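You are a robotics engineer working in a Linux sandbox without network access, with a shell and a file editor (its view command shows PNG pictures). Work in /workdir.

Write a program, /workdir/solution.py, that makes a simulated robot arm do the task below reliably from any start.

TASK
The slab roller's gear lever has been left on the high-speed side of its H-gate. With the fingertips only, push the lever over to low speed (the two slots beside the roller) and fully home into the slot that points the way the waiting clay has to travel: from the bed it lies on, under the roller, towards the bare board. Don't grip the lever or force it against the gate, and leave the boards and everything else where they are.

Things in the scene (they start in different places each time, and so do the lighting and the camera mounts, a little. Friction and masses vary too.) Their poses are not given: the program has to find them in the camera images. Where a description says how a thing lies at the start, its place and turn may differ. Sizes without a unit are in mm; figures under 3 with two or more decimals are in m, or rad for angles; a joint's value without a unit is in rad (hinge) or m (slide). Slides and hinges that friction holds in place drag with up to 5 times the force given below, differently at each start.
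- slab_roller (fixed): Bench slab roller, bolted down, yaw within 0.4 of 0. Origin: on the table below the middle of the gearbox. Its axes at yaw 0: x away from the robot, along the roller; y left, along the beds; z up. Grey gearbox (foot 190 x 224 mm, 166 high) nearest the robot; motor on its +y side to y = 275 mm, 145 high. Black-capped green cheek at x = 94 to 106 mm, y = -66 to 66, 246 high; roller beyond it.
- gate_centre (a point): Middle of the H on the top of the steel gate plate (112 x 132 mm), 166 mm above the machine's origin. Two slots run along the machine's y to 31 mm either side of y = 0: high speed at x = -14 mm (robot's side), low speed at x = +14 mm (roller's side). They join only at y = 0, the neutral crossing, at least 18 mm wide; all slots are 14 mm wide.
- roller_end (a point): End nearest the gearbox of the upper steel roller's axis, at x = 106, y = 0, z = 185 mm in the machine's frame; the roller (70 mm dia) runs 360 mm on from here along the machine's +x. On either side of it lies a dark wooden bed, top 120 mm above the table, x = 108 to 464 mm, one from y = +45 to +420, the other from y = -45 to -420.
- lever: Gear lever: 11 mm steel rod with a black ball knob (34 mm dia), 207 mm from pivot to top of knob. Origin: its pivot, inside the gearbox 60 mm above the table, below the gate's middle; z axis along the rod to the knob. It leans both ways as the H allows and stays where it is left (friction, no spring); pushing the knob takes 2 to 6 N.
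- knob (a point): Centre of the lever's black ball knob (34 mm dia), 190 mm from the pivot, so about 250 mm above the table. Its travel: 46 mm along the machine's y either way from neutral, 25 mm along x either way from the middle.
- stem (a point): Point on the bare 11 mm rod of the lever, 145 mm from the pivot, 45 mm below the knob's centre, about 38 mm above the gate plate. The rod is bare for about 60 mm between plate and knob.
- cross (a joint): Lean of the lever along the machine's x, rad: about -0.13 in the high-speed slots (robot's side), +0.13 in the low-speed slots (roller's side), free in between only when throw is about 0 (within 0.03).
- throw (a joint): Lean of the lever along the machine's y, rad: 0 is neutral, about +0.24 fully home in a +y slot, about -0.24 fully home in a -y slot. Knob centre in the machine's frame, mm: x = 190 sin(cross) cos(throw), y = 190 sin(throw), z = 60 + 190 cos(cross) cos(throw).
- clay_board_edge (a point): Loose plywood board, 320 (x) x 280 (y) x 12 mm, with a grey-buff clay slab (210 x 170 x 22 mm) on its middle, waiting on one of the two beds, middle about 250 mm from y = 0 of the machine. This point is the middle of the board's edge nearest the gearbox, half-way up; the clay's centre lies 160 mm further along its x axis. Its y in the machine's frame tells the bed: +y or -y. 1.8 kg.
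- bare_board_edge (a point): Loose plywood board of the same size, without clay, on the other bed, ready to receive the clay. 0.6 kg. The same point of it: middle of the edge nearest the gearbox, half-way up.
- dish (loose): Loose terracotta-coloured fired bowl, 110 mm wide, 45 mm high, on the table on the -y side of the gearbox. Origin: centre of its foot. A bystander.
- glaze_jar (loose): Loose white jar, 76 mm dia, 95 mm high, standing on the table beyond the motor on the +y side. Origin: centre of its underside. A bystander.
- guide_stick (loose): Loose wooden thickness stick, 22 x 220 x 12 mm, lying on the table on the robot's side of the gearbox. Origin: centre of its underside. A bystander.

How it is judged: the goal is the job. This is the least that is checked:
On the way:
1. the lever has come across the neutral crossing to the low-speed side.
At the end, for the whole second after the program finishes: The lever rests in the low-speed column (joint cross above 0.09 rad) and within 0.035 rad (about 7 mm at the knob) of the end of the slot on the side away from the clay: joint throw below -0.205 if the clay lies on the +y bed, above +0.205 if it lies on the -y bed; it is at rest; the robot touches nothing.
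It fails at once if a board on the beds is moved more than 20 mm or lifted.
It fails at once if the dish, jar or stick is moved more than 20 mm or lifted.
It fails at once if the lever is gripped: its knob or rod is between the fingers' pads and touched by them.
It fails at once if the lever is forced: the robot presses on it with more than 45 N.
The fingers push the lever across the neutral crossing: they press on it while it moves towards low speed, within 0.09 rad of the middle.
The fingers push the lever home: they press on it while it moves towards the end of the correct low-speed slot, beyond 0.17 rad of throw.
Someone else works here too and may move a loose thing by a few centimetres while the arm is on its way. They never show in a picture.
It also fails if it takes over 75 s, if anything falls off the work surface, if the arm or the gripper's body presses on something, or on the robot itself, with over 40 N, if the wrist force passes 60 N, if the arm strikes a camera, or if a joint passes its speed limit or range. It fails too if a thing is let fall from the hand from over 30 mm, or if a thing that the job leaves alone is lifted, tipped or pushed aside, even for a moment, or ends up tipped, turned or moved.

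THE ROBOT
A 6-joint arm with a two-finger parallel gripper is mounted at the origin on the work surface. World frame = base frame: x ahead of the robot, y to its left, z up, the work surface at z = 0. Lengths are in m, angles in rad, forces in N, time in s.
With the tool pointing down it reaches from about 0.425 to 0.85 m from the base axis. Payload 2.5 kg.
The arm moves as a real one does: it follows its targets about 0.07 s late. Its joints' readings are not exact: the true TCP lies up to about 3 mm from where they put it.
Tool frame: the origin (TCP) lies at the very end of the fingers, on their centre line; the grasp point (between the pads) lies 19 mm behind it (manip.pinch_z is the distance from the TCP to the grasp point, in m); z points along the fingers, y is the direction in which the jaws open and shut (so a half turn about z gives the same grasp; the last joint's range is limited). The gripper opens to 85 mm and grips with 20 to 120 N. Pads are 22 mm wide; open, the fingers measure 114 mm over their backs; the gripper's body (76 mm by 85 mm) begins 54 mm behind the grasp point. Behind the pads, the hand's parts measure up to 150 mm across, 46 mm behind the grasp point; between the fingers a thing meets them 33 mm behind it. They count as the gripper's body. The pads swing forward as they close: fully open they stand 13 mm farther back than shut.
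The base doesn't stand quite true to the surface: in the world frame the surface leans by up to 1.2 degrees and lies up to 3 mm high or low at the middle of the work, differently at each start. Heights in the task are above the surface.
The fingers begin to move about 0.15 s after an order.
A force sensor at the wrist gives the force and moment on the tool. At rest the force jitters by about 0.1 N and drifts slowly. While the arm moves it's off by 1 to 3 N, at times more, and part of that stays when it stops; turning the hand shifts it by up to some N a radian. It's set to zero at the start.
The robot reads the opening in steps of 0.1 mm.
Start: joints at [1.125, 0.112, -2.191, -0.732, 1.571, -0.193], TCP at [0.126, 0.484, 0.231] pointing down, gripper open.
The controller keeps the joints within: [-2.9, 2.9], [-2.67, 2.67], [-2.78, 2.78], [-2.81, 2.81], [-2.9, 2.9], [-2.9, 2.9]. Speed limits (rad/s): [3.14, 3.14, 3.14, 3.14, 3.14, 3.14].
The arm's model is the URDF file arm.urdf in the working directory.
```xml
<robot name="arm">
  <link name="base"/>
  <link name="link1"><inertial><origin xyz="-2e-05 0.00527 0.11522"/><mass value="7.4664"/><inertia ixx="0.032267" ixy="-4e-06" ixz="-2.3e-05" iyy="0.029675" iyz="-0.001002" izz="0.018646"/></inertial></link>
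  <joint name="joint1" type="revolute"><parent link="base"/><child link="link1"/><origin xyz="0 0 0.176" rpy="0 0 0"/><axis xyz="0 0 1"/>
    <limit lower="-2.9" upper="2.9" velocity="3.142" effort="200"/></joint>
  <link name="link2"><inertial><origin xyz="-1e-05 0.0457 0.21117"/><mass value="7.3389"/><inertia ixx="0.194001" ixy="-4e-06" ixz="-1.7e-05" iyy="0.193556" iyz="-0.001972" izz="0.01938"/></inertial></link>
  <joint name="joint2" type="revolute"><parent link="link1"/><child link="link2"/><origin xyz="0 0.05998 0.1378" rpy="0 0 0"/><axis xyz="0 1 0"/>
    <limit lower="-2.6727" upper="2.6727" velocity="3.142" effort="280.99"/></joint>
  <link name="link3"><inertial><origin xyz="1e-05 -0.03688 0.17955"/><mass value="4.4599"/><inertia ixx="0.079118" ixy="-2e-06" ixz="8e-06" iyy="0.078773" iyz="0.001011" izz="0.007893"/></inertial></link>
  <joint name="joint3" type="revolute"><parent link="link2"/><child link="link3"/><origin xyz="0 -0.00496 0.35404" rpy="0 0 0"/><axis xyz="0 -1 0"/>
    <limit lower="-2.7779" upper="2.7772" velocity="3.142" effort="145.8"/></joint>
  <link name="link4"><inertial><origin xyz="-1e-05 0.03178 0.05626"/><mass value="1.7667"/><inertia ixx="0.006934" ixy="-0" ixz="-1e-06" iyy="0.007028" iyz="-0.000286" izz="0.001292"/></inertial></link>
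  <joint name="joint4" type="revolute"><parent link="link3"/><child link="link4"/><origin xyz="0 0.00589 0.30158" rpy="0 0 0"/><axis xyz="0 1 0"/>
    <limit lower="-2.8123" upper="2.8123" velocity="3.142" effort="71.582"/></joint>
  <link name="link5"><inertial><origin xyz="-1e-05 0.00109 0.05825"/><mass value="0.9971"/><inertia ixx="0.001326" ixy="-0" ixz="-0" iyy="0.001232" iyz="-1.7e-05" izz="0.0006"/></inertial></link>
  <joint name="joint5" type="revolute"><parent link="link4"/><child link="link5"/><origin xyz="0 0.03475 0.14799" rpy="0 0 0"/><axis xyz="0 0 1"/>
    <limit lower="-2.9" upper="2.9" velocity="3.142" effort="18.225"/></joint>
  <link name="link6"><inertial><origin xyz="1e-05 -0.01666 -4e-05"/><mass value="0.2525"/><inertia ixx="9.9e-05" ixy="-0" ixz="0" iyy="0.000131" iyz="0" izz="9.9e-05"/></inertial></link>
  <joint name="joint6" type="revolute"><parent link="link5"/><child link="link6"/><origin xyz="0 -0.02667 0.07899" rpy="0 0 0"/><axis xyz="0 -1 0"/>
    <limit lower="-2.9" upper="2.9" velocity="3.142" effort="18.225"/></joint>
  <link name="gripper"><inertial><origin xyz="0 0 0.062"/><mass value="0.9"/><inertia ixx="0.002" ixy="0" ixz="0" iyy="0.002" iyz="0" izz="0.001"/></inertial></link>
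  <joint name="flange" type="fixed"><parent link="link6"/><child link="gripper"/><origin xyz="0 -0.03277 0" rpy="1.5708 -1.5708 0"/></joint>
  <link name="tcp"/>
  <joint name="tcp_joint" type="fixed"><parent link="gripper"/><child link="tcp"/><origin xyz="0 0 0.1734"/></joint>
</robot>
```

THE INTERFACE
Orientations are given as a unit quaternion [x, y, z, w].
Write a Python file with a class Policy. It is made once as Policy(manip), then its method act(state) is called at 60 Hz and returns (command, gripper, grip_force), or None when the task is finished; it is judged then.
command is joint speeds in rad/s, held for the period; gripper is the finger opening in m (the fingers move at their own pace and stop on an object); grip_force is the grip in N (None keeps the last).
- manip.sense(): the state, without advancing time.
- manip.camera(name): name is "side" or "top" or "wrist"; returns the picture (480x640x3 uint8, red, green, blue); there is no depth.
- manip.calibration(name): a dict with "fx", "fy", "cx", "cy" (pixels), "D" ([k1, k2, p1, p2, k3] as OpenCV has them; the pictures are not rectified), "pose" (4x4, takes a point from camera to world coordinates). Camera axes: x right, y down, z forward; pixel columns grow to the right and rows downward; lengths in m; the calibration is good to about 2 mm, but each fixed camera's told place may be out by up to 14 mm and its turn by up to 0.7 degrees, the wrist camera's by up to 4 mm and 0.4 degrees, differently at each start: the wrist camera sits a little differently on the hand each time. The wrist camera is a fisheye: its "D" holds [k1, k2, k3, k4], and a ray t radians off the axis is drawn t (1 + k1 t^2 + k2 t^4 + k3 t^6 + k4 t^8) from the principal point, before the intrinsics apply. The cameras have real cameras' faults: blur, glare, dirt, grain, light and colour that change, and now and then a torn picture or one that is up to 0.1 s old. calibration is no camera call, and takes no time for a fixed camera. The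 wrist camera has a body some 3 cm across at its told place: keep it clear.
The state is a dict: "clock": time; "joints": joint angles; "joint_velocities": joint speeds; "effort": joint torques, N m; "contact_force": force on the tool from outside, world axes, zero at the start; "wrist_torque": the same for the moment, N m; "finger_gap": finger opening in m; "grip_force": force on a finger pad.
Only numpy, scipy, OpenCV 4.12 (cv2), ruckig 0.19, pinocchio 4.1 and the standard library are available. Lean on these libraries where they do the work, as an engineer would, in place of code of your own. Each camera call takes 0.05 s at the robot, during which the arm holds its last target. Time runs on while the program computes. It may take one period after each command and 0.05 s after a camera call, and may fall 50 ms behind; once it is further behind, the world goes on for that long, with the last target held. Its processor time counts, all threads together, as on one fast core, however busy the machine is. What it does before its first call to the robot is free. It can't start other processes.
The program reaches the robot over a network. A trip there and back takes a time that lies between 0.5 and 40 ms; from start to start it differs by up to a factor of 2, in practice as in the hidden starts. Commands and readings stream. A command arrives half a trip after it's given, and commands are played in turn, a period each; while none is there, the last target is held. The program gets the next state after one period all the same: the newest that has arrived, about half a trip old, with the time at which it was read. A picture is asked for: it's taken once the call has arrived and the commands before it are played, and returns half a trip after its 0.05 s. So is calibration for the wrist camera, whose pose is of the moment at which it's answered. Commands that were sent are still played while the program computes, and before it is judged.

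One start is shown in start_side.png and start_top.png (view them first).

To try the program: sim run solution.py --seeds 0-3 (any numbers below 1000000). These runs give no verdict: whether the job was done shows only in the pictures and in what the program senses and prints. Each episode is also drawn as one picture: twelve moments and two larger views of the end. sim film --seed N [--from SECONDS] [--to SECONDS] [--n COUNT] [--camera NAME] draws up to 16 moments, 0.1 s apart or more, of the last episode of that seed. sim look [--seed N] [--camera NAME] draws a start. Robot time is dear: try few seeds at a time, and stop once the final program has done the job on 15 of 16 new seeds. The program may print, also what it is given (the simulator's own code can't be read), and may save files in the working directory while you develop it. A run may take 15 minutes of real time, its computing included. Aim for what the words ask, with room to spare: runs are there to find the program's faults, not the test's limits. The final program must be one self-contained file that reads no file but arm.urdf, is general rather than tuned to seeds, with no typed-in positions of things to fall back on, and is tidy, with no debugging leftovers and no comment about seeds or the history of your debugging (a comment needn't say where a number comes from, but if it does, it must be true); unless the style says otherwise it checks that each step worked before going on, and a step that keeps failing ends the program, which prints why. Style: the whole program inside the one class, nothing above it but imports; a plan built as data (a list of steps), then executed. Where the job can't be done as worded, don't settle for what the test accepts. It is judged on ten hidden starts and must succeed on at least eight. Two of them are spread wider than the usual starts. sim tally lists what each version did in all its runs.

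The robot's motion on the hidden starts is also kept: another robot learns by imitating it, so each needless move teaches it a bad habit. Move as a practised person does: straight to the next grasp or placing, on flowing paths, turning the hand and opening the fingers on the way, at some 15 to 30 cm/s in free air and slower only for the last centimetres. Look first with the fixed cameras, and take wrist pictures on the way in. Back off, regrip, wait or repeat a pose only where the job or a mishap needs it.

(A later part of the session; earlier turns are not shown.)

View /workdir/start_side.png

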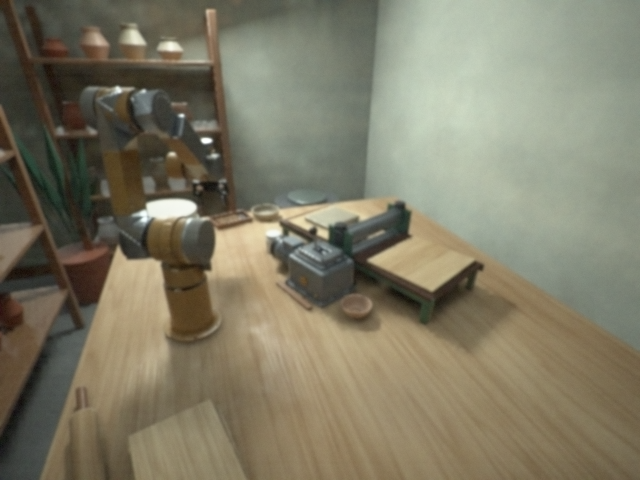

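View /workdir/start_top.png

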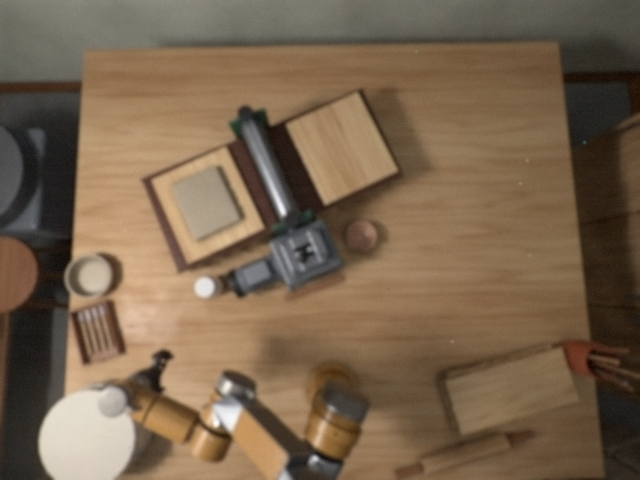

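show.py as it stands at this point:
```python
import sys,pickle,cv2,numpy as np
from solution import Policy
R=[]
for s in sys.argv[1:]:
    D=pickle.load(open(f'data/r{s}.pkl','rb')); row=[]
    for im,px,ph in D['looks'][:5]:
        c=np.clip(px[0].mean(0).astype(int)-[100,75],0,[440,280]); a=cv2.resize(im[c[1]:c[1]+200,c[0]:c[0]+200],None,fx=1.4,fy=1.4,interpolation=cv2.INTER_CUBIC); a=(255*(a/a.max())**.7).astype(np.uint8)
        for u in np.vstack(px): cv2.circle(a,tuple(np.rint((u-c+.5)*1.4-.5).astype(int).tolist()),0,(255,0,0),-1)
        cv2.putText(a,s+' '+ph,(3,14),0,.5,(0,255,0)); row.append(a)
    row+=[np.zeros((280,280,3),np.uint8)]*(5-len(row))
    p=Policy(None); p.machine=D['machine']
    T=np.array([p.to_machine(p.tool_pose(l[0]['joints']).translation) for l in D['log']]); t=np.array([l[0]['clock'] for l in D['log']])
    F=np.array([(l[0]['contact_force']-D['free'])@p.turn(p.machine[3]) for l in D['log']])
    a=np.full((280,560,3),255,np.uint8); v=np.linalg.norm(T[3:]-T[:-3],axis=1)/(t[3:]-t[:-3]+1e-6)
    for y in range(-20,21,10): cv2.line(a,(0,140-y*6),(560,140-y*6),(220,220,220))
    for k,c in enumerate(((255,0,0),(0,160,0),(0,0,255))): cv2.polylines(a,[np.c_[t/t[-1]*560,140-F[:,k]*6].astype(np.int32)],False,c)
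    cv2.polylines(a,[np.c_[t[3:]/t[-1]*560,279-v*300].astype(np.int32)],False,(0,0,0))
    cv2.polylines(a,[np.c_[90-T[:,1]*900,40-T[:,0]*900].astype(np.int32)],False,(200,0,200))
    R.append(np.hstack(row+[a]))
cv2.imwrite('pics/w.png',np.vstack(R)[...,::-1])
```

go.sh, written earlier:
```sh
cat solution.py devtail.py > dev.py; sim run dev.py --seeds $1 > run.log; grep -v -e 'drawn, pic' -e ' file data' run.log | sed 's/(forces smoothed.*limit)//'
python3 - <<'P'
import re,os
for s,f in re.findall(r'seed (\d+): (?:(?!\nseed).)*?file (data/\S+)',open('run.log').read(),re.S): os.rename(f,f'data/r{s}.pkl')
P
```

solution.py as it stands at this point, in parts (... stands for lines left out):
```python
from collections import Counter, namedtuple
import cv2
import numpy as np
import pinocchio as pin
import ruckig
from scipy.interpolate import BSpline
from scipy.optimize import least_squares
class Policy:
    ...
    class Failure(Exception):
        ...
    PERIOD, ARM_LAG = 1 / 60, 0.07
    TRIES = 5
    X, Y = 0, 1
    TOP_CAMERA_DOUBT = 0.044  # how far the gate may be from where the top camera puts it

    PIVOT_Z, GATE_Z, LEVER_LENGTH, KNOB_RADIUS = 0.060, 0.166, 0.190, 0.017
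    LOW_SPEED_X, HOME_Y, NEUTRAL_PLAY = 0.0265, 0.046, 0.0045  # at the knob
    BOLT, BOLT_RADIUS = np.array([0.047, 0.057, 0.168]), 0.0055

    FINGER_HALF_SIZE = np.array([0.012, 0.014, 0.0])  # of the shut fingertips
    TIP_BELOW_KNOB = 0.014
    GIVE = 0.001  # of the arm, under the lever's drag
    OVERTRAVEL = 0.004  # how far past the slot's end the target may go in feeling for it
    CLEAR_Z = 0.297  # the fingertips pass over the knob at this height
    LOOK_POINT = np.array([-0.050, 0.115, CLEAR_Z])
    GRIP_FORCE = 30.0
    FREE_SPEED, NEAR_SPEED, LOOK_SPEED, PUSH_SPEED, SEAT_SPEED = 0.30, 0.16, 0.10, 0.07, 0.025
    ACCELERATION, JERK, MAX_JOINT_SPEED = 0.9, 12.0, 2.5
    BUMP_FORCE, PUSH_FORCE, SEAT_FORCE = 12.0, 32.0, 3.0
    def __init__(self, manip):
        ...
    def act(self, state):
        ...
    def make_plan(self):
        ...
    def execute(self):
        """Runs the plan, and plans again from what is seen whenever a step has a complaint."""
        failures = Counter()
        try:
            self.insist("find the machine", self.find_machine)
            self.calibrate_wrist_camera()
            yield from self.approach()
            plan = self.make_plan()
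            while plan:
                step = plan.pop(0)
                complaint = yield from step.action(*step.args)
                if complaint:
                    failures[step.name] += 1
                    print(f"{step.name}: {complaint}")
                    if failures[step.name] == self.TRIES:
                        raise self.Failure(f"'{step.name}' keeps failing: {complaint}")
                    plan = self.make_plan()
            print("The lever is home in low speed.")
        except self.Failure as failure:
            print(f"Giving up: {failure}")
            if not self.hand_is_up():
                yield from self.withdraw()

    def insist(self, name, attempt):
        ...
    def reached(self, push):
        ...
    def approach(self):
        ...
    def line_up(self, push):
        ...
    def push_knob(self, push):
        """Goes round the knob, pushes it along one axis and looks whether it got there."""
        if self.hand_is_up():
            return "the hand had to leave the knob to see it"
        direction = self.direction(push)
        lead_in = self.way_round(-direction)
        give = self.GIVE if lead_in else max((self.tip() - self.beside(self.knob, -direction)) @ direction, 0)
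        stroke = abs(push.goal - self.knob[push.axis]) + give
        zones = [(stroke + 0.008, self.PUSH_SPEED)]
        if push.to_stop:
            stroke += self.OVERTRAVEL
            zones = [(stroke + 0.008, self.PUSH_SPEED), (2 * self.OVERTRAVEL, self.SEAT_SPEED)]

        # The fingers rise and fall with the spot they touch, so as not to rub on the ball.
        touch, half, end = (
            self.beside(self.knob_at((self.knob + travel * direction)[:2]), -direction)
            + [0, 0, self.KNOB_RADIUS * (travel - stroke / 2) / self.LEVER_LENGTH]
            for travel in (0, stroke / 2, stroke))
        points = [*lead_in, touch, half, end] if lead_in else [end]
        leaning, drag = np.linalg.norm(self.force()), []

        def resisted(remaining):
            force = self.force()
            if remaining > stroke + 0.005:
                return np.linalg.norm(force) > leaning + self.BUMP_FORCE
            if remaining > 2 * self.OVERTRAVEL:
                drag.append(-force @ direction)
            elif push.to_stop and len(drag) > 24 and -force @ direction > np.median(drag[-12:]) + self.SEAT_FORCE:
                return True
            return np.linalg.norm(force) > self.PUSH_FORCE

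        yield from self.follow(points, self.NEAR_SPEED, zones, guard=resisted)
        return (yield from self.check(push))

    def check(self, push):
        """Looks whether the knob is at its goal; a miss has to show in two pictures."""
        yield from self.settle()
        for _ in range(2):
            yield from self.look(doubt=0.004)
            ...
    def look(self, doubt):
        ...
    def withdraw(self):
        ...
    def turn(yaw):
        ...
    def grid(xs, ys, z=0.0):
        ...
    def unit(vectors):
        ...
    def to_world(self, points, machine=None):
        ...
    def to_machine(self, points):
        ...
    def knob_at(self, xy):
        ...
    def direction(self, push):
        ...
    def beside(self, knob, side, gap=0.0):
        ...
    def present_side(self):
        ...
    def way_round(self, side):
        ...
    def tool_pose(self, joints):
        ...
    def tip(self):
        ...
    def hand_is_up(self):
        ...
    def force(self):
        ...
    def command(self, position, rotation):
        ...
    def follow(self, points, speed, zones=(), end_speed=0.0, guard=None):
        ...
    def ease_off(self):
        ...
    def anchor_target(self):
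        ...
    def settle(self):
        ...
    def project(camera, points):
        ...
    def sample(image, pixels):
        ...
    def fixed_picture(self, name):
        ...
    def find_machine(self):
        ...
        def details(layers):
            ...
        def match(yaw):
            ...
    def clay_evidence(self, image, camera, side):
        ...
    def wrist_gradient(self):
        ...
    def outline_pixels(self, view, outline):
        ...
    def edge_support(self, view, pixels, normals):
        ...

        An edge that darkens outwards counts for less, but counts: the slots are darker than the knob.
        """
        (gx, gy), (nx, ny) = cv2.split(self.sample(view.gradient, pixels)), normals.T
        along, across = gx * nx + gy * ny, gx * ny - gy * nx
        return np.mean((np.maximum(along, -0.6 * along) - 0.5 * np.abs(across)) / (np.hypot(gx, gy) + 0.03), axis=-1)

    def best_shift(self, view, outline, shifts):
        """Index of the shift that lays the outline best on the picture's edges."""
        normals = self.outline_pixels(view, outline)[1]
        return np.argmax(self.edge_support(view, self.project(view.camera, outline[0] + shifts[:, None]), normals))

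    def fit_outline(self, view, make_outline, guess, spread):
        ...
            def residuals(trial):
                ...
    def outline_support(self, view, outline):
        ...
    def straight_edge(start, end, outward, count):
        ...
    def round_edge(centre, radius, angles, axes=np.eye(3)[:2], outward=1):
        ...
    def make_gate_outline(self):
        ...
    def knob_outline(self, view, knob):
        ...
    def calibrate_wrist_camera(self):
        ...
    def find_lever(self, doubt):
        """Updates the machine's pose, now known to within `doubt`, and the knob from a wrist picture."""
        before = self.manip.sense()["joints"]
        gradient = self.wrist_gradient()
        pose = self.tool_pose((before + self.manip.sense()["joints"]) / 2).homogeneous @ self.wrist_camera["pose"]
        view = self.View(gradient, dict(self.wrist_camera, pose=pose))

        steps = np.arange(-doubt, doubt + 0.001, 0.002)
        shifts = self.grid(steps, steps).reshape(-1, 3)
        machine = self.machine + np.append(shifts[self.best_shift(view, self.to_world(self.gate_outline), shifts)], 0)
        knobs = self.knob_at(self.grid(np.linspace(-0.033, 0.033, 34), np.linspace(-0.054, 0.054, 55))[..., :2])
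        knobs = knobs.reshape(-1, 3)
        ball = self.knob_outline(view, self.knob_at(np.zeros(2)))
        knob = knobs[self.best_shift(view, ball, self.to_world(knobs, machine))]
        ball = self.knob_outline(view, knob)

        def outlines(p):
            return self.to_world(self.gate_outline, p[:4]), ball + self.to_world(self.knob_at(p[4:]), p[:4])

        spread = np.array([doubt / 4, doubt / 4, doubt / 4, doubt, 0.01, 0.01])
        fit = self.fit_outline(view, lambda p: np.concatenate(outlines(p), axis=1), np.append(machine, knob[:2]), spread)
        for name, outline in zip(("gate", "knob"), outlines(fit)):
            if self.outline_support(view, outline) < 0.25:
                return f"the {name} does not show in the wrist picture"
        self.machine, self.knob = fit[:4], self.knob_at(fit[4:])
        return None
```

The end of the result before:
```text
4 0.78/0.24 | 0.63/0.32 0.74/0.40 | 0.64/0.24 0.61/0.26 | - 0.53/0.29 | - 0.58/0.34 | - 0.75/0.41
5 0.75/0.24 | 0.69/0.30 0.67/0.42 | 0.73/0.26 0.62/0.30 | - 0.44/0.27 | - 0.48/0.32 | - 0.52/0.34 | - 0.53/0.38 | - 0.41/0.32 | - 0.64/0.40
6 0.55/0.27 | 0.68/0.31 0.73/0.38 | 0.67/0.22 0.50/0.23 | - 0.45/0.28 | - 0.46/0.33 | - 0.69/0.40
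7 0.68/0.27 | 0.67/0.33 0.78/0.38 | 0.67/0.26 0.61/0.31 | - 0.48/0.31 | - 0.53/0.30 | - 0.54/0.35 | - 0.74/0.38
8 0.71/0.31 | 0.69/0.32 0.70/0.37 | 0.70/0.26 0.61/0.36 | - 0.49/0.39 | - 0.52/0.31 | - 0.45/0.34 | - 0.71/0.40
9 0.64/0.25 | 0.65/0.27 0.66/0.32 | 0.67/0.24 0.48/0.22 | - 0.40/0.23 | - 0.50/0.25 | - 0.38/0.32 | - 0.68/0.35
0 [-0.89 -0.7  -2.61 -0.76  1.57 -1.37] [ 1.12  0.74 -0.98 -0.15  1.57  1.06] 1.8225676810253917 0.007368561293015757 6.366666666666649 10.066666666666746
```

```bash
cd /workdir; python3 - <<'E'
s=open('solution.py').read()
def rep(a,b):
    global s
    assert s.count(a)==1,a; s=s.replace(a,b)
rep('''outline, shifts):''','''outline, shifts, penalties=0.0):''')
rep('''        return np.argmax(self.edge_support(view, self.project(view.camera, outline[0] + shifts[:, None]), normals))
''','''        pixels = self.project(view.camera, outline[0] + shifts[:, None])
        return np.argmax(self.edge_support(view, pixels, normals) - penalties)
''')
rep('''        knob = knobs[self.best_shift(view, ball, self.to_world(knobs, machine))]
''','''        unexpected = self.knob is not None and np.linalg.norm(knobs - self.knob, axis=1) > 0.009
        knob = knobs[self.best_shift(view, ball, self.to_world(knobs, machine), 0.1 * unexpected)]
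''')
rep('''        for name, outline in zip(("gate"''','''        enough = 0.37 if self.hand_is_up() else 0.25  # lowered fingers hide part of both outlines
        for name, outline in zip(("gate"''')
rep('(view, outline) < 0.25','(view, outline) < enough')
rep('''guard=resisted)
''','''guard=resisted)
        self.knob = self.knob_at((self.knob + max((self.tip() - touch) @ direction - give, 0) * direction)[:2])
''')
rep('''        fit = self.fit_outline(view, lambda p: np.concatenate(outlines(p), axis=1), np.append(machine, knob[:2]), spread)
''','''        fit = self.fit_outline(view, lambda p: np.hstack(outlines(p)), np.append(machine, knob[:2]), spread)
''')
open('solution.py','w').write(s)
E
python3 fuzz.py
cat > stresstail.py <<'E'

Dev = Policy
class Policy(Dev):
    def approach(s):
        yield from super().approach()
        side = 1 if s.machine[1] > 0 else -1
        p = s.Push(s.Y, side*0.044, .004, False)
        yield from s.line_up(p); yield from s.push_knob(p); yield from s.withdraw()
        yield from s.follow([np.array([-.08,.35,.3])], .3)
        s.knob=None; s.machine=s.machine*[1,1,0,1]+[.025,-.025,0,.03]; s.ph='approach'; s.looks=[]
        if s.clay_side>0: s.wrist_camera['pose'][1,3]+=.005
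        yield from super().approach()
E
sed 's/devtail.py/devtail.py stresstail.py/' go.sh > go2.sh; bash go2.sh 10-12; python3 show.py 10 11 12
```

View /workdir/pics/w.png

```text
0 [-0.89 -0.7  -2.61 -0.76  1.57 -1.37] [ 1.12  0.74 -0.98 -0.15  1.57  1.06] 1.8225676810253917 0.007368561293015757 6.366666666666649 10.066666666666746
seed 10: ran (17.57 s, 0.17 s of it while the program computed)
  peaks : {'wrist_N': 12.29, 'joint_speed': 0.24}
  printed:
    top [ 476. -188.    0. -290.] clay -1.0 [0.0, 0.33, -0.01, 0.29, 0.79] cam [4.7 3.  0.4]
    2.94 approach   M [ 484.1 -186.4   -8.6 -275.1] knob [-24.2 -21.7] tip-knob [-31.7 134.   59.7] cmd-tip [ 0.3 -0.4 -1.3] [0.64, 0.78] F [ 0.7  1.2 -0.2] pk 2.7
    4.09 lineup     M [ 484.7 -184.7   -4.9 -274.1] knob [-24.5 -21.3] tip-knob [  0.4  49.7 -17.4] cmd-tip [-0.2 -2.8 -0.3] [0.64, 0.58] F [ 0.8  1.2 -1. ] pk 3.2
    5.01 push1-44   M [ 485.  -184.8   -4.3 -272.6] knob [-25.6 -42.3] tip-knob [  0.7  30.7 -13.1] cmd-tip [ 0.1 -2.4 -0.9] [0.65, 0.39] F [-2.1  5.5  3.6] pk 13.9
    top [ 510.  -209.8    0.  -242.6] clay -1.0 [0.65, 0.39] cam [4.7 3.  0.4]
    8.62 approach   M [ 483.8 -185.9   -7.4 -275.8] knob [-25.1 -43.5] tip-knob [  1.9 142.1  61.7] cmd-tip [ 1.2 -1.2 -0.5] [0.67, 0.77] F [-0.5 -0.3 -0.1] pk 6.9
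    10.44 lineup     M [ 484.8 -184.9   -2.9 -269.2] knob [-24.5 -41.5] tip-knob [ -0.6 -48.7 -19.2] cmd-tip [-1.4 -3.4  0. ] [0.65, 0.55] F [-0.4 -0.3 -2. ] pk 3.0
    11.64 push1+0    M [ 484.9 -184.7   -3.8 -270.9] knob [-25.5  -1.2] tip-knob [  1.6 -30.4  -8.8] cmd-tip [-0.5  1.3 -2.3] [0.68, 0.51] F [-2.4 -4.9  3.1] pk 11.0
    13.41 push0+26   M [ 484.7 -185.1   -4.6 -267.7] knob [27.3 -1.7] tip-knob [-29.    1.6 -11. ] cmd-tip [ 0.3 -0.6  0.2] [0.48, 0.54] F [-3.5 -2.2 -1.5] pk 8.8
       guard [ 2.1 -9.9  0.5]
    15.32 push1+46   M [ 484.4 -184.4   -5.7 -270.6] knob [25.8 44.3] tip-knob [  1.6 -30.9  -9.9] cmd-tip [ 0.4 -0.1 -0.3] [0.37, 0.5] F [ 4.9 -9.5 -2.4] pk 12.5
    16.18 withdraw   M [ 484.4 -184.1   -5.6 -267.1] knob [26.3 44.9] tip-knob [  0.8 -46.6  54.5] cmd-tip [ 0.9 -1.3 -0.2] [0.63, 0.79] F [-0.4 -0.2 -0.1] pk 10.9
    The lever is home in low speed.
seed 11: ran (17.57 s, 0.13 s of it while the program computed)
  peaks : {'wrist_N': 17.83, 'joint_speed': 0.28}
  printed:
    top [ 446.  -38.    0. -360.] clay 1.0 [0.25, 0.02, 0.1, -0.01, 0.76] cam [ 5.  -1.1  0.9]
    2.51 approach   M [ 459.5  -41.4   -6.9 -380.5] knob [-24.3 -24.1] tip-knob [-40.6 137.3  60.8] cmd-tip [-1.2 -1.1 -3.7] [0.67, 0.7] F [-1.2  0.5  0.3] pk 2.9
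    3.67 lineup     M [ 460.4  -40.5   -6.  -377.8] knob [-26.  -23.6] tip-knob [  0.8  50.1 -13.9] cmd-tip [ 0.4 -2.7 -0.9] [0.64, 0.59] F [-1.7  0.9 -0.4] pk 3.5
    4.56 push1-44   M [ 460.5  -40.8   -6.2 -373.6] knob [-26.5 -40.3] tip-knob [  0.   29.5 -13. ] cmd-tip [ 0.2 -2.9 -0.8] [0.63, 0.43] F [-4.5  7.9  5.9] pk 19.7
    top [ 485.5  -65.8    0.  -343.6] clay 1.0 [0.63, 0.43] cam [5.  3.9 0.9]
    8.17 approach   M [ 457.3  -46.4   -8.  -374.8] knob [-26.6 -42.8] tip-knob [  6.1 150.   63.1] cmd-tip [ 0.4 -1.6 -1.3] [0.65, 0.8] F [ 0.4 -0.7 -0.3] pk 10.8
    10.04 lineup     M [ 458.7  -45.1   -6.9 -372.8] knob [-26.1 -40. ] tip-knob [ -1.1 -50.1 -15.5] cmd-tip [-0.4 -3.4 -0.2] [0.67, 0.72] F [-0.6  0.  -1. ] pk 3.1
    11.22 push1+0    M [ 458.6  -45.6   -6.3 -373. ] knob [-26.8  -4.6] tip-knob [  0.2 -25.9 -13.7] cmd-tip [0.3 1.  1.1] [0.7, 0.52] F [-3.8 -5.4 -1. ] pk 15.5
    11.22 push1+0    M [ 458.7  -45.5   -6.  -373.1] knob [-26.7  -4.6] tip-knob [  0.1 -26.  -14. ] cmd-tip [0.3 1.  1. ] [0.7, 0.5] F [-3.8 -5.4 -1. ] pk 0.0
    push to neutral: the knob is 5 mm from its goal
    11.71 push1+0    M [ 458.6  -45.7   -6.2 -374.5] knob [-26.7  -0.2] tip-knob [  0.4 -25.8 -13.7] cmd-tip [-0.3  1.2  0.3] [0.71, 0.49] F [-3.2 -5.7  3.4] pk 8.5
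    13.53 push0+26   M [ 458.6  -45.9   -6.3 -372.7] knob [27.5 -0.4] tip-knob [-28.7   1.4 -12.5] cmd-tip [-0.4 -1.   1.1] [0.5, 0.49] F [-5.1  1.1  3.4] pk 10.4
       guard [-1.8  8.8  5. ]
    15.28 push1-46   M [ 458.7  -46.    -6.  -373.9] knob [ 25.3 -46. ] tip-knob [  2.2  35.3 -12.9] cmd-tip [0.3 0.1 0.3] [0.49, 0.37] F [-2.9  9.1  6. ] pk 13.4
    16.16 withdraw   M [ 458.3  -45.6   -5.7 -373.2] knob [ 26.3 -46.1] tip-knob [ 1.8 51.2 52.8] cmd-tip [0.2 0.1 1.4] [0.68, 0.73] F [-0.  -0.3  0.3] pk 11.3
    The lever is home in low speed.
seed 12: ran (16.26 s, 0.12 s of it while the program computed)
  peaks : {'wrist_N': 16.82, 'joint_speed': 0.47}
  printed:
    top [ 452.  238.    0. -260.] clay -1.0 [0.07, 0.34, 0.05, 0.33, 0.53] cam [ 2.   0.4 -0.2]
    1.92 approach   M [ 447.5  224.7    0.3 -252.9] knob [-24.5  12.5] tip-knob [-23.3 118.9  52.3] cmd-tip [-0.4 -2.  -3.5] [0.68, 0.68] F [-0.1  1.1 -0.4] pk 3.2
    3.59 lineup     M [ 447.3  224.4   -0.  -254.3] knob [-24.7  13.5] tip-knob [ -1.8 -48.3 -12.1] cmd-tip [ 2.3 -1.4 -1.5] [0.73, 0.65] F [-0.2  1.1 -0.9] pk 4.3
    4.62 push1+44   M [ 447.3  224.1    0.6 -258.2] knob [-25.7  43.6] tip-knob [  1.4 -30.3 -14.9] cmd-tip [-0.5  0.9  1.5] [0.65, 0.53] F [-1.5 -6.6  2.7] pk 16.8
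    top [ 472.3  199.1    0.  -228.2] clay -1.0 [0.65, 0.53] cam [ 2.   0.4 -0.2]
    8.28 approach   M [ 447.   224.6    0.2 -258.4] knob [-25.8  43.6] tip-knob [ 2.8 53.2 53.6] cmd-tip [ 0.5 -1.5  0.1] [0.73, 0.74] F [ 0.2 -1.  -0.6] pk 7.3
    9.02 lineup     M [ 447.2  224.3   -0.3 -258. ] knob [-25.8  43.3] tip-knob [ -0.5  52.9 -13.5] cmd-tip [ 0.3 -3.5 -0.1] [0.73, 0.53] F [-0.2 -0.1 -1.1] pk 2.4
    10.28 push1+0    M [ 447.5  224.6    1.5 -257.7] knob [-26.5   3.4] tip-knob [ -1.1  28.3 -12.7] cmd-tip [ 1.5 -2.  -0.9] [0.74, 0.42] F [-4.5  4.8 -0.9] pk 9.7
    12.07 push0+26   M [ 447.6  223.9    1.  -254.3] knob [27.8  3.3] tip-knob [-30.5   1.7 -12. ] cmd-tip [ 1.  -0.9  1. ] [0.57, 0.6] F [-7.1 -0.8  3.8] pk 10.3
       guard [ -5.4 -10.4   6.5]
    13.97 push1+46   M [ 447.1  223.9    0.9 -255. ] knob [26.5 46.8] tip-knob [  2.4 -30.8 -14.1] cmd-tip [-0.4 -0.2  0.6] [0.48, 0.52] F [ -4.4 -11.4   7.4] pk 19.8
    14.85 withdraw   M [ 446.9  224.5    0.6 -255.9] knob [26.8 47.1] tip-knob [  0.5 -48.1  53.9] cmd-tip [1.5 0.4 1.3] [0.73, 0.84] F [-0.5 -0.2  0.2] pk 14.3
    The lever is home in low speed.
3 run
```

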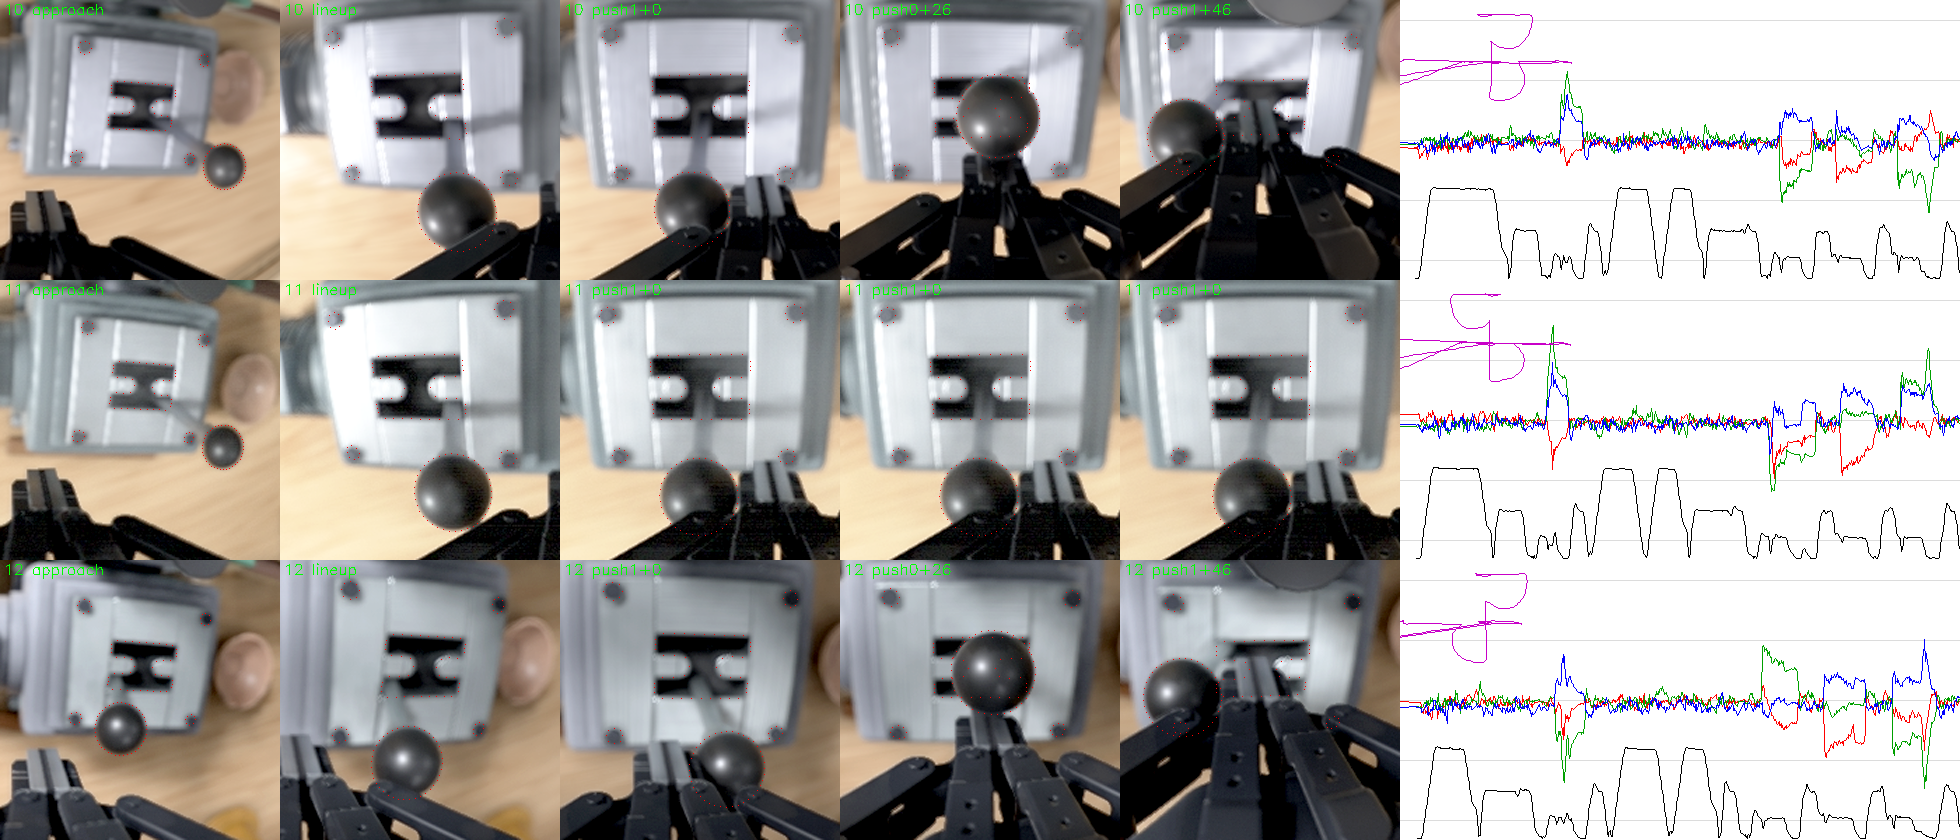

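```bash
cd /workdir; python3 - <<'E'
s=open('solution.py').read()
def rep(a,b):
    global s
    assert s.count(a)==1,a; s=s.replace(a,b)
rep('[0.012, 0.014, 0.0]','[0.012, 0.013, 0.0]')
rep('''            print("The lever is home in low speed.")
''','''            x, y, _ = 1000 * self.knob
            print(f"The lever is home in low speed: knob at x = {x:+.0f} mm, y = {y:+.0f} mm.")
''')
open('solution.py','w').write(s)
E
sed -n 1,330p solution.py; awk 'length>120' solution.py; sim run solution.py --seeds 100-107 | grep -v drawn | sed 's/(forces smoothed.*limit)//'
```

```text
from collections import Counter, namedtuple

import cv2
import numpy as np
import pinocchio as pin
import ruckig
from scipy.interpolate import BSpline
from scipy.optimize import least_squares


class Policy:
    """Shifts the slab roller's lever to low speed by pushing its knob with the shut fingertips.

    The top camera gives the machine's rough pose and the clay's bed; the wrist camera gives the
    gate and the knob. Unless called "world", points are in the machine's frame.
    """

    class Failure(Exception):
        """The job cannot go on."""

    # A step's action is a generator: it yields joint speeds, and returns a complaint or None.
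    Step = namedtuple("Step", "name action args")
    # Bring the knob to `goal` along `axis`; if `to_stop`, go on until the slot's end is felt.
    Push = namedtuple("Push", "axis goal tolerance to_stop")
    View = namedtuple("View", "gradient camera")

    PERIOD, ARM_LAG = 1 / 60, 0.07
    TRIES = 5
    X, Y = 0, 1
    TOP_CAMERA_DOUBT = 0.044  # how far the gate may be from where the top camera puts it

    PIVOT_Z, GATE_Z, LEVER_LENGTH, KNOB_RADIUS = 0.060, 0.166, 0.190, 0.017
    LOW_SPEED_X, HOME_Y, NEUTRAL_PLAY = 0.0265, 0.046, 0.0045  # at the knob
    BOLT, BOLT_RADIUS = np.array([0.047, 0.057, 0.168]), 0.0055

    FINGER_HALF_SIZE = np.array([0.012, 0.013, 0.0])  # of the shut fingertips
    TIP_BELOW_KNOB = 0.014
    GIVE = 0.001  # of the arm, under the lever's drag
    OVERTRAVEL = 0.004  # how far past the slot's end the target may go in feeling for it
    CLEAR_Z = 0.297  # the fingertips pass over the knob at this height
    LOOK_POINT = np.array([-0.050, 0.115, CLEAR_Z])
    GRIP_FORCE = 30.0

    FREE_SPEED, NEAR_SPEED, LOOK_SPEED, PUSH_SPEED, SEAT_SPEED = 0.30, 0.16, 0.10, 0.07, 0.025
    ACCELERATION, JERK, MAX_JOINT_SPEED = 0.9, 12.0, 2.5
    BUMP_FORCE, PUSH_FORCE, SEAT_FORCE = 12.0, 32.0, 3.0

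    def __init__(self, manip):
        cv2.setNumThreads(1)
        self.manip = manip
        self.model = pin.buildModelFromUrdf("arm.urdf")
        self.data = self.model.createData()
        self.tcp = self.model.getFrameId("tcp")
        self.gate_outline = self.make_gate_outline()
        self.state = None
        self.target = None  # joint angles that the commands so far add up to
        self.speed = 0.0  # of the target, along its path
        self.wrist_camera = None  # its calibration, with the pose in the tool frame
        self.machine = None  # the machine's x, y, z and yaw in the world
        self.clay_side = None  # +1 or -1
        self.knob = None
        self.free_force = np.zeros(3)
        self.job = self.execute()

    def act(self, state):
        self.state = state
        if self.target is None:
            self.target = np.array(state["joints"], float)
        speeds = next(self.job, None)
        return None if speeds is None else (speeds, 0.0, self.GRIP_FORCE)

    # ---------------------------------------------------------------- plan

    def make_plan(self):
        """The steps that take the lever home from where it was last seen."""
        neutral = self.Push(self.Y, 0.0, 0.004, False)
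        across = self.Push(self.X, self.LOW_SPEED_X, 0.003, False)
        home = self.Push(self.Y, -self.clay_side * self.HOME_Y, 0.004, True)
        plan = [
            self.Step("push to neutral", self.push_knob, (neutral,)),
            self.Step("push across", self.push_knob, (across,)),
            self.Step("push home", self.push_knob, (home,)),
            self.Step("withdraw", self.withdraw, ()),
            self.Step("check that it stayed home", self.check, (home,)),
        ]
        in_low_slot = self.knob[self.X] > 0 and abs(self.knob[self.Y]) > self.HOME_Y / 2
        if in_low_slot or self.reached(across):
            del plan[:2]
        elif abs(self.knob[self.Y]) < 0.75 * neutral.tolerance:
            del plan[0]
        if self.hand_is_up():
            plan.insert(0, self.Step("line up", self.line_up, plan[0].args))
        return plan

    def execute(self):
        """Runs the plan, and plans again from what is seen whenever a step has a complaint."""
        failures = Counter()
        try:
            self.insist("find the machine", self.find_machine)
            self.calibrate_wrist_camera()
            yield from self.approach()
            plan = self.make_plan()
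            while plan:
                step = plan.pop(0)
                complaint = yield from step.action(*step.args)
                if complaint:
                    failures[step.name] += 1
                    print(f"{step.name}: {complaint}")
                    if failures[step.name] == self.TRIES:
                        raise self.Failure(f"'{step.name}' keeps failing: {complaint}")
                    plan = self.make_plan()
            x, y, _ = 1000 * self.knob
            print(f"The lever is home in low speed: knob at x = {x:+.0f} mm, y = {y:+.0f} mm.")
        except self.Failure as failure:
            print(f"Giving up: {failure}")
            if not self.hand_is_up():
                yield from self.withdraw()

    def insist(self, name, attempt):
        for _ in range(self.TRIES):
            complaint = attempt()
            if not complaint:
                return
        raise self.Failure(f"could not {name}: {complaint}")

    def reached(self, push):
        error = self.knob[push.axis] - push.goal
        in_column = self.knob[self.X] > 0 or not push.to_stop
        return in_column and (abs(error) < push.tolerance or error * push.goal > 0)

    # ---------------------------------------------------------------- steps

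    def approach(self):
        """Swings round the base towards the gate, turning the hand, and looks on the way in."""
        start, end = self.tool_pose(self.target).translation, self.to_world(self.LOOK_POINT)
        middle = (start + end) / 2
        middle[:2] *= max(1.0, 0.45 / np.hypot(*middle[:2]))
        middle[2] = end[2]
        points, zones = [self.to_machine(middle), self.LOOK_POINT], [(0.008, self.LOOK_SPEED)]
        if (yield from self.follow(points, self.FREE_SPEED, zones, end_speed=self.LOOK_SPEED)):
            raise self.Failure("the hand met something on its way to the machine")
        yield from self.look(doubt=self.TOP_CAMERA_DOUBT)
        self.anchor_target()

    def line_up(self, push):
        """Comes down beside the knob, on the side it is to be pushed from, and looks again."""
        side = -self.direction(push)
        end = self.beside(self.knob, side, 0.018)
        points = [np.append(end[:2], self.CLEAR_Z), end]
        if self.present_side() @ side < 0:
            points.insert(0, np.append(self.knob[:2], self.CLEAR_Z))
        bumped = yield from self.follow(points, self.NEAR_SPEED)
        if bumped:
            yield from self.withdraw()
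        yield from self.settle()
        yield from self.look(doubt=0.020)
        self.anchor_target()
        self.free_force = np.array(self.manip.sense()["contact_force"])
        if bumped:
            return "the hand met something on its way down"
        if push.axis == self.X and abs(self.knob[self.Y]) > self.NEUTRAL_PLAY:
            return "seen from close by, the lever is not in neutral"
        return None

    def push_knob(self, push):
        """Goes round the knob, pushes it along one axis and looks whether it got there."""
        if self.hand_is_up():
            return "the hand had to leave the knob to see it"
        direction = self.direction(push)
        lead_in = self.way_round(-direction)
        give = self.GIVE if lead_in else max((self.tip() - self.beside(self.knob, -direction)) @ direction, 0)
        stroke = abs(push.goal - self.knob[push.axis]) + give
        zones = [(stroke + 0.008, self.PUSH_SPEED)]
        if push.to_stop:
            stroke += self.OVERTRAVEL
            zones = [(stroke + 0.008, self.PUSH_SPEED), (2 * self.OVERTRAVEL, self.SEAT_SPEED)]

        # The fingers rise and fall with the spot they touch, so as not to rub on the ball.
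        touch, half, end = (
            self.beside(self.knob_at((self.knob + travel * direction)[:2]), -direction)
            + [0, 0, self.KNOB_RADIUS * (travel - stroke / 2) / self.LEVER_LENGTH]
            for travel in (0, stroke / 2, stroke))
        points = [*lead_in, touch, half, end] if lead_in else [end]
        leaning, drag = np.linalg.norm(self.force()), []

        def resisted(remaining):
            force = self.force()
            if remaining > stroke + 0.005:
                return np.linalg.norm(force) > leaning + self.BUMP_FORCE
            if remaining > 2 * self.OVERTRAVEL:
                drag.append(-force @ direction)
            elif push.to_stop and len(drag) > 24 and -force @ direction > np.median(drag[-12:]) + self.SEAT_FORCE:
                return True
            return np.linalg.norm(force) > self.PUSH_FORCE

        yield from self.follow(points, self.NEAR_SPEED, zones, guard=resisted)
        self.knob = self.knob_at((self.knob + max((self.tip() - touch) @ direction - give, 0) * direction)[:2])
        return (yield from self.check(push))

    def check(self, push):
        """Looks whether the knob is at its goal; a miss has to show in two pictures."""
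        yield from self.settle()
        for _ in range(2):
            yield from self.look(doubt=0.004)
            if self.reached(push):
                return None
        return f"the knob is {abs(push.goal - self.knob[push.axis]) * 1000:.0f} mm from its goal"

    def look(self, doubt):
        """Finds the lever from where the hand is or, failing that, from above the gate."""
        if all(self.find_lever(doubt) for _ in range(3)):
            if not self.hand_is_up():
                yield from self.withdraw()
            yield from self.follow([self.LOOK_POINT * [1, 0, 1]], self.NEAR_SPEED)
            yield from self.settle()
            self.insist("find the lever", lambda: self.find_lever(self.TOP_CAMERA_DOUBT))

    def withdraw(self):
        """Backs off the knob and rises clear of it."""
        back = self.tip() + 0.016 * self.present_side()
        above = np.append(back[:2], max(back[2], self.CLEAR_Z))
        yield from self.follow([back, above], self.NEAR_SPEED, guard=lambda _: False)

    # ---------------------------------------------------------------- geometry

    @staticmethod
    def turn(yaw):
        return pin.rpy.rpyToMatrix(0.0, 0.0, yaw)

    @staticmethod
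    def grid(xs, ys, z=0.0):
        return np.stack(np.broadcast_arrays(xs[:, None], ys[None, :], z), axis=-1)

    @staticmethod
    def unit(vectors):
        return vectors / np.linalg.norm(vectors, axis=-1, keepdims=True)

    def to_world(self, points, machine=None):
        machine = self.machine if machine is None else machine
        return points @ self.turn(machine[3]).T + machine[:3]

    def to_machine(self, points):
        return (points - self.machine[:3]) @ self.turn(self.machine[3])

    def knob_at(self, xy):
        height = np.sqrt(self.LEVER_LENGTH**2 - np.sum(xy**2, axis=-1, keepdims=True))
        return np.concatenate([xy, self.PIVOT_Z + height], axis=-1)

    def direction(self, push):
        return np.eye(3)[push.axis] * np.copysign(1.0, push.goal - self.knob[push.axis])

    def beside(self, knob, side, gap=0.0):
        """Where the TCP is when the fingertips stand `gap` from the knob on the given side."""
        return knob + side * (self.FINGER_HALF_SIZE + self.KNOB_RADIUS + gap) - [0, 0, self.TIP_BELOW_KNOB]

    def present_side(self):
        offset = self.tip() - self.knob
        axis = np.argmax(np.abs(offset[:2]))
        return np.eye(3)[axis] * np.sign(offset[axis])

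    def way_round(self, side):
        """Control points that lead round the knob, on the robot's side, to touch it from `side`."""
        here, touch = self.present_side(), self.beside(self.knob, side)
        if here @ side > 0:
            gap = (self.tip() - touch) @ side
            return [self.beside(self.knob, side, gap / 2), touch] if gap > 0.004 else []
        via = side if here @ side == 0 else -np.eye(3)[self.X]
        sides = [here + 0.2 * via, 0.9 * (here + via)]
        if here @ side < 0:
            sides += [via, 0.9 * (via + side)]
        return [self.beside(self.knob, s, 0.010) for s in sides] + [self.beside(self.knob, side, 0.016), touch]

    # ---------------------------------------------------------------- motion

    def tool_pose(self, joints):
        pin.framesForwardKinematics(self.model, self.data, np.asarray(joints, float))
        return self.data.oMf[self.tcp].copy()

    def tip(self):
        return self.to_machine(self.tool_pose(self.target).translation)

    def hand_is_up(self):
        return self.knob is None or self.tip()[2] > self.knob[2]

    def force(self):
        return (self.state["contact_force"] - self.free_force) @ self.turn(self.machine[3])

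    def command(self, position, rotation):
        """The joint speeds that take the target to a nearby world pose in one period."""
        joints = self.target.copy()
        for _ in range(2):
            pose = self.tool_pose(joints)
            error = np.append(position - pose.translation, pin.log3(rotation @ pose.rotation.T))
            jacobian = pin.computeFrameJacobian(self.model, self.data, joints, self.tcp, pin.LOCAL_WORLD_ALIGNED)
            joints += np.linalg.lstsq(jacobian, error, rcond=1e-3)[0]
        joints = np.clip(joints, self.model.lowerPositionLimit + 0.03, self.model.upperPositionLimit - 0.03)
        speeds = (joints - self.target) / self.PERIOD
        speeds /= max(1.0, np.abs(speeds).max() / self.MAX_JOINT_SPEED)
        self.target = self.target + speeds * self.PERIOD
        return speeds

    def follow(self, points, speed, zones=(), end_speed=0.0, guard=None):
        """Moves along the spline with these control points; True if the guard stopped it.

        Each zone is (distance from the path's end, speed limit within that distance).
        The guard is called each period with the distance still to go.
        """
        guard = guard or (lambda _: np.linalg.norm(self.force()) > self.BUMP_FORCE)
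        start = self.tool_pose(self.target)
        hand = self.turn(self.machine[3]) @ np.diag([1.0, -1.0, -1.0])
        swing = pin.log3(hand @ start.rotation.T)
        control = np.vstack([start.translation, self.to_world(np.array(points))])
        degree = min(2, len(points))
        knots = np.pad(np.linspace(0, 1, len(control) - degree + 1), degree, mode="edge")
        path = BSpline(knots, control, degree)(np.linspace(0, 1, 500))
        arc = np.append(0, np.cumsum(np.linalg.norm(np.diff(path, axis=0), axis=1)))
        if arc[-1] < 1e-4:
            return False

        timer, now, after = ruckig.Ruckig(1, self.PERIOD), ruckig.InputParameter(1), ruckig.OutputParameter(1)
        now.current_position, now.current_velocity = [0.0], [self.speed]
        now.max_acceleration, now.max_jerk = [self.ACCELERATION], [self.JERK]
        for distance, next_speed in [*zones, (0.0, end_speed)]:
            now.target_position, now.target_velocity = [arc[-1] - distance], [next_speed]
            now.max_velocity, speed = [speed], next_speed
            moving = distance == 0 or arc[-1] - distance > 0.008  # else no room to get up to speed
            while moving:
                if guard(arc[-1] - now.current_position[0]):
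                    yield from self.ease_off()
                    return True
seed 100: ran (9.99 s, 0.12 s of it while the program computed)
  peaks : {'wrist_N': 11.13, 'joint_speed': 0.32}
  printed:
    The lever is home in low speed: knob at x = +27 mm, y = -46 mm.
seed 101: ran (10.23 s, 0.12 s of it while the program computed)
  peaks : {'wrist_N': 32.26, 'joint_speed': 0.22}
  printed:
    The lever is home in low speed: knob at x = +26 mm, y = +47 mm.
seed 102: ran (11.09 s, 0.12 s of it while the program computed)
  peaks : {'wrist_N': 15.92, 'joint_speed': 0.28}
  printed:
    The lever is home in low speed: knob at x = +26 mm, y = +45 mm.
seed 103: ran (11.59 s, 0.12 s of it while the program computed)
  peaks : {'wrist_N': 14.61, 'joint_speed': 0.26}
  printed:
    The lever is home in low speed: knob at x = +26 mm, y = -46 mm.
seed 104: ran (11.37 s, 0.12 s of it while the program computed)
  peaks : {'wrist_N': 11.01, 'joint_speed': 0.26}
  printed:
    The lever is home in low speed: knob at x = +26 mm, y = -47 mm.
seed 105: ran (9.83 s, 0.12 s of it while the program computed)
  peaks : {'wrist_N': 14.7, 'joint_speed': 0.27}
  printed:
    The lever is home in low speed: knob at x = +26 mm, y = +47 mm.
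seed 106: ran (10.65 s, 0.12 s of it while the program computed)
  peaks : {'wrist_N': 14.39, 'joint_speed': 0.24}
  printed:
    The lever is home in low speed: knob at x = +25 mm, y = -48 mm.
seed 107: ran (11.83 s, 0.11 s of it while the program computed)
  peaks : {'wrist_N': 12.96, 'joint_speed': 0.27}
  printed:
    The lever is home in low speed: knob at x = +27 mm, y = +46 mm.
8 run
```

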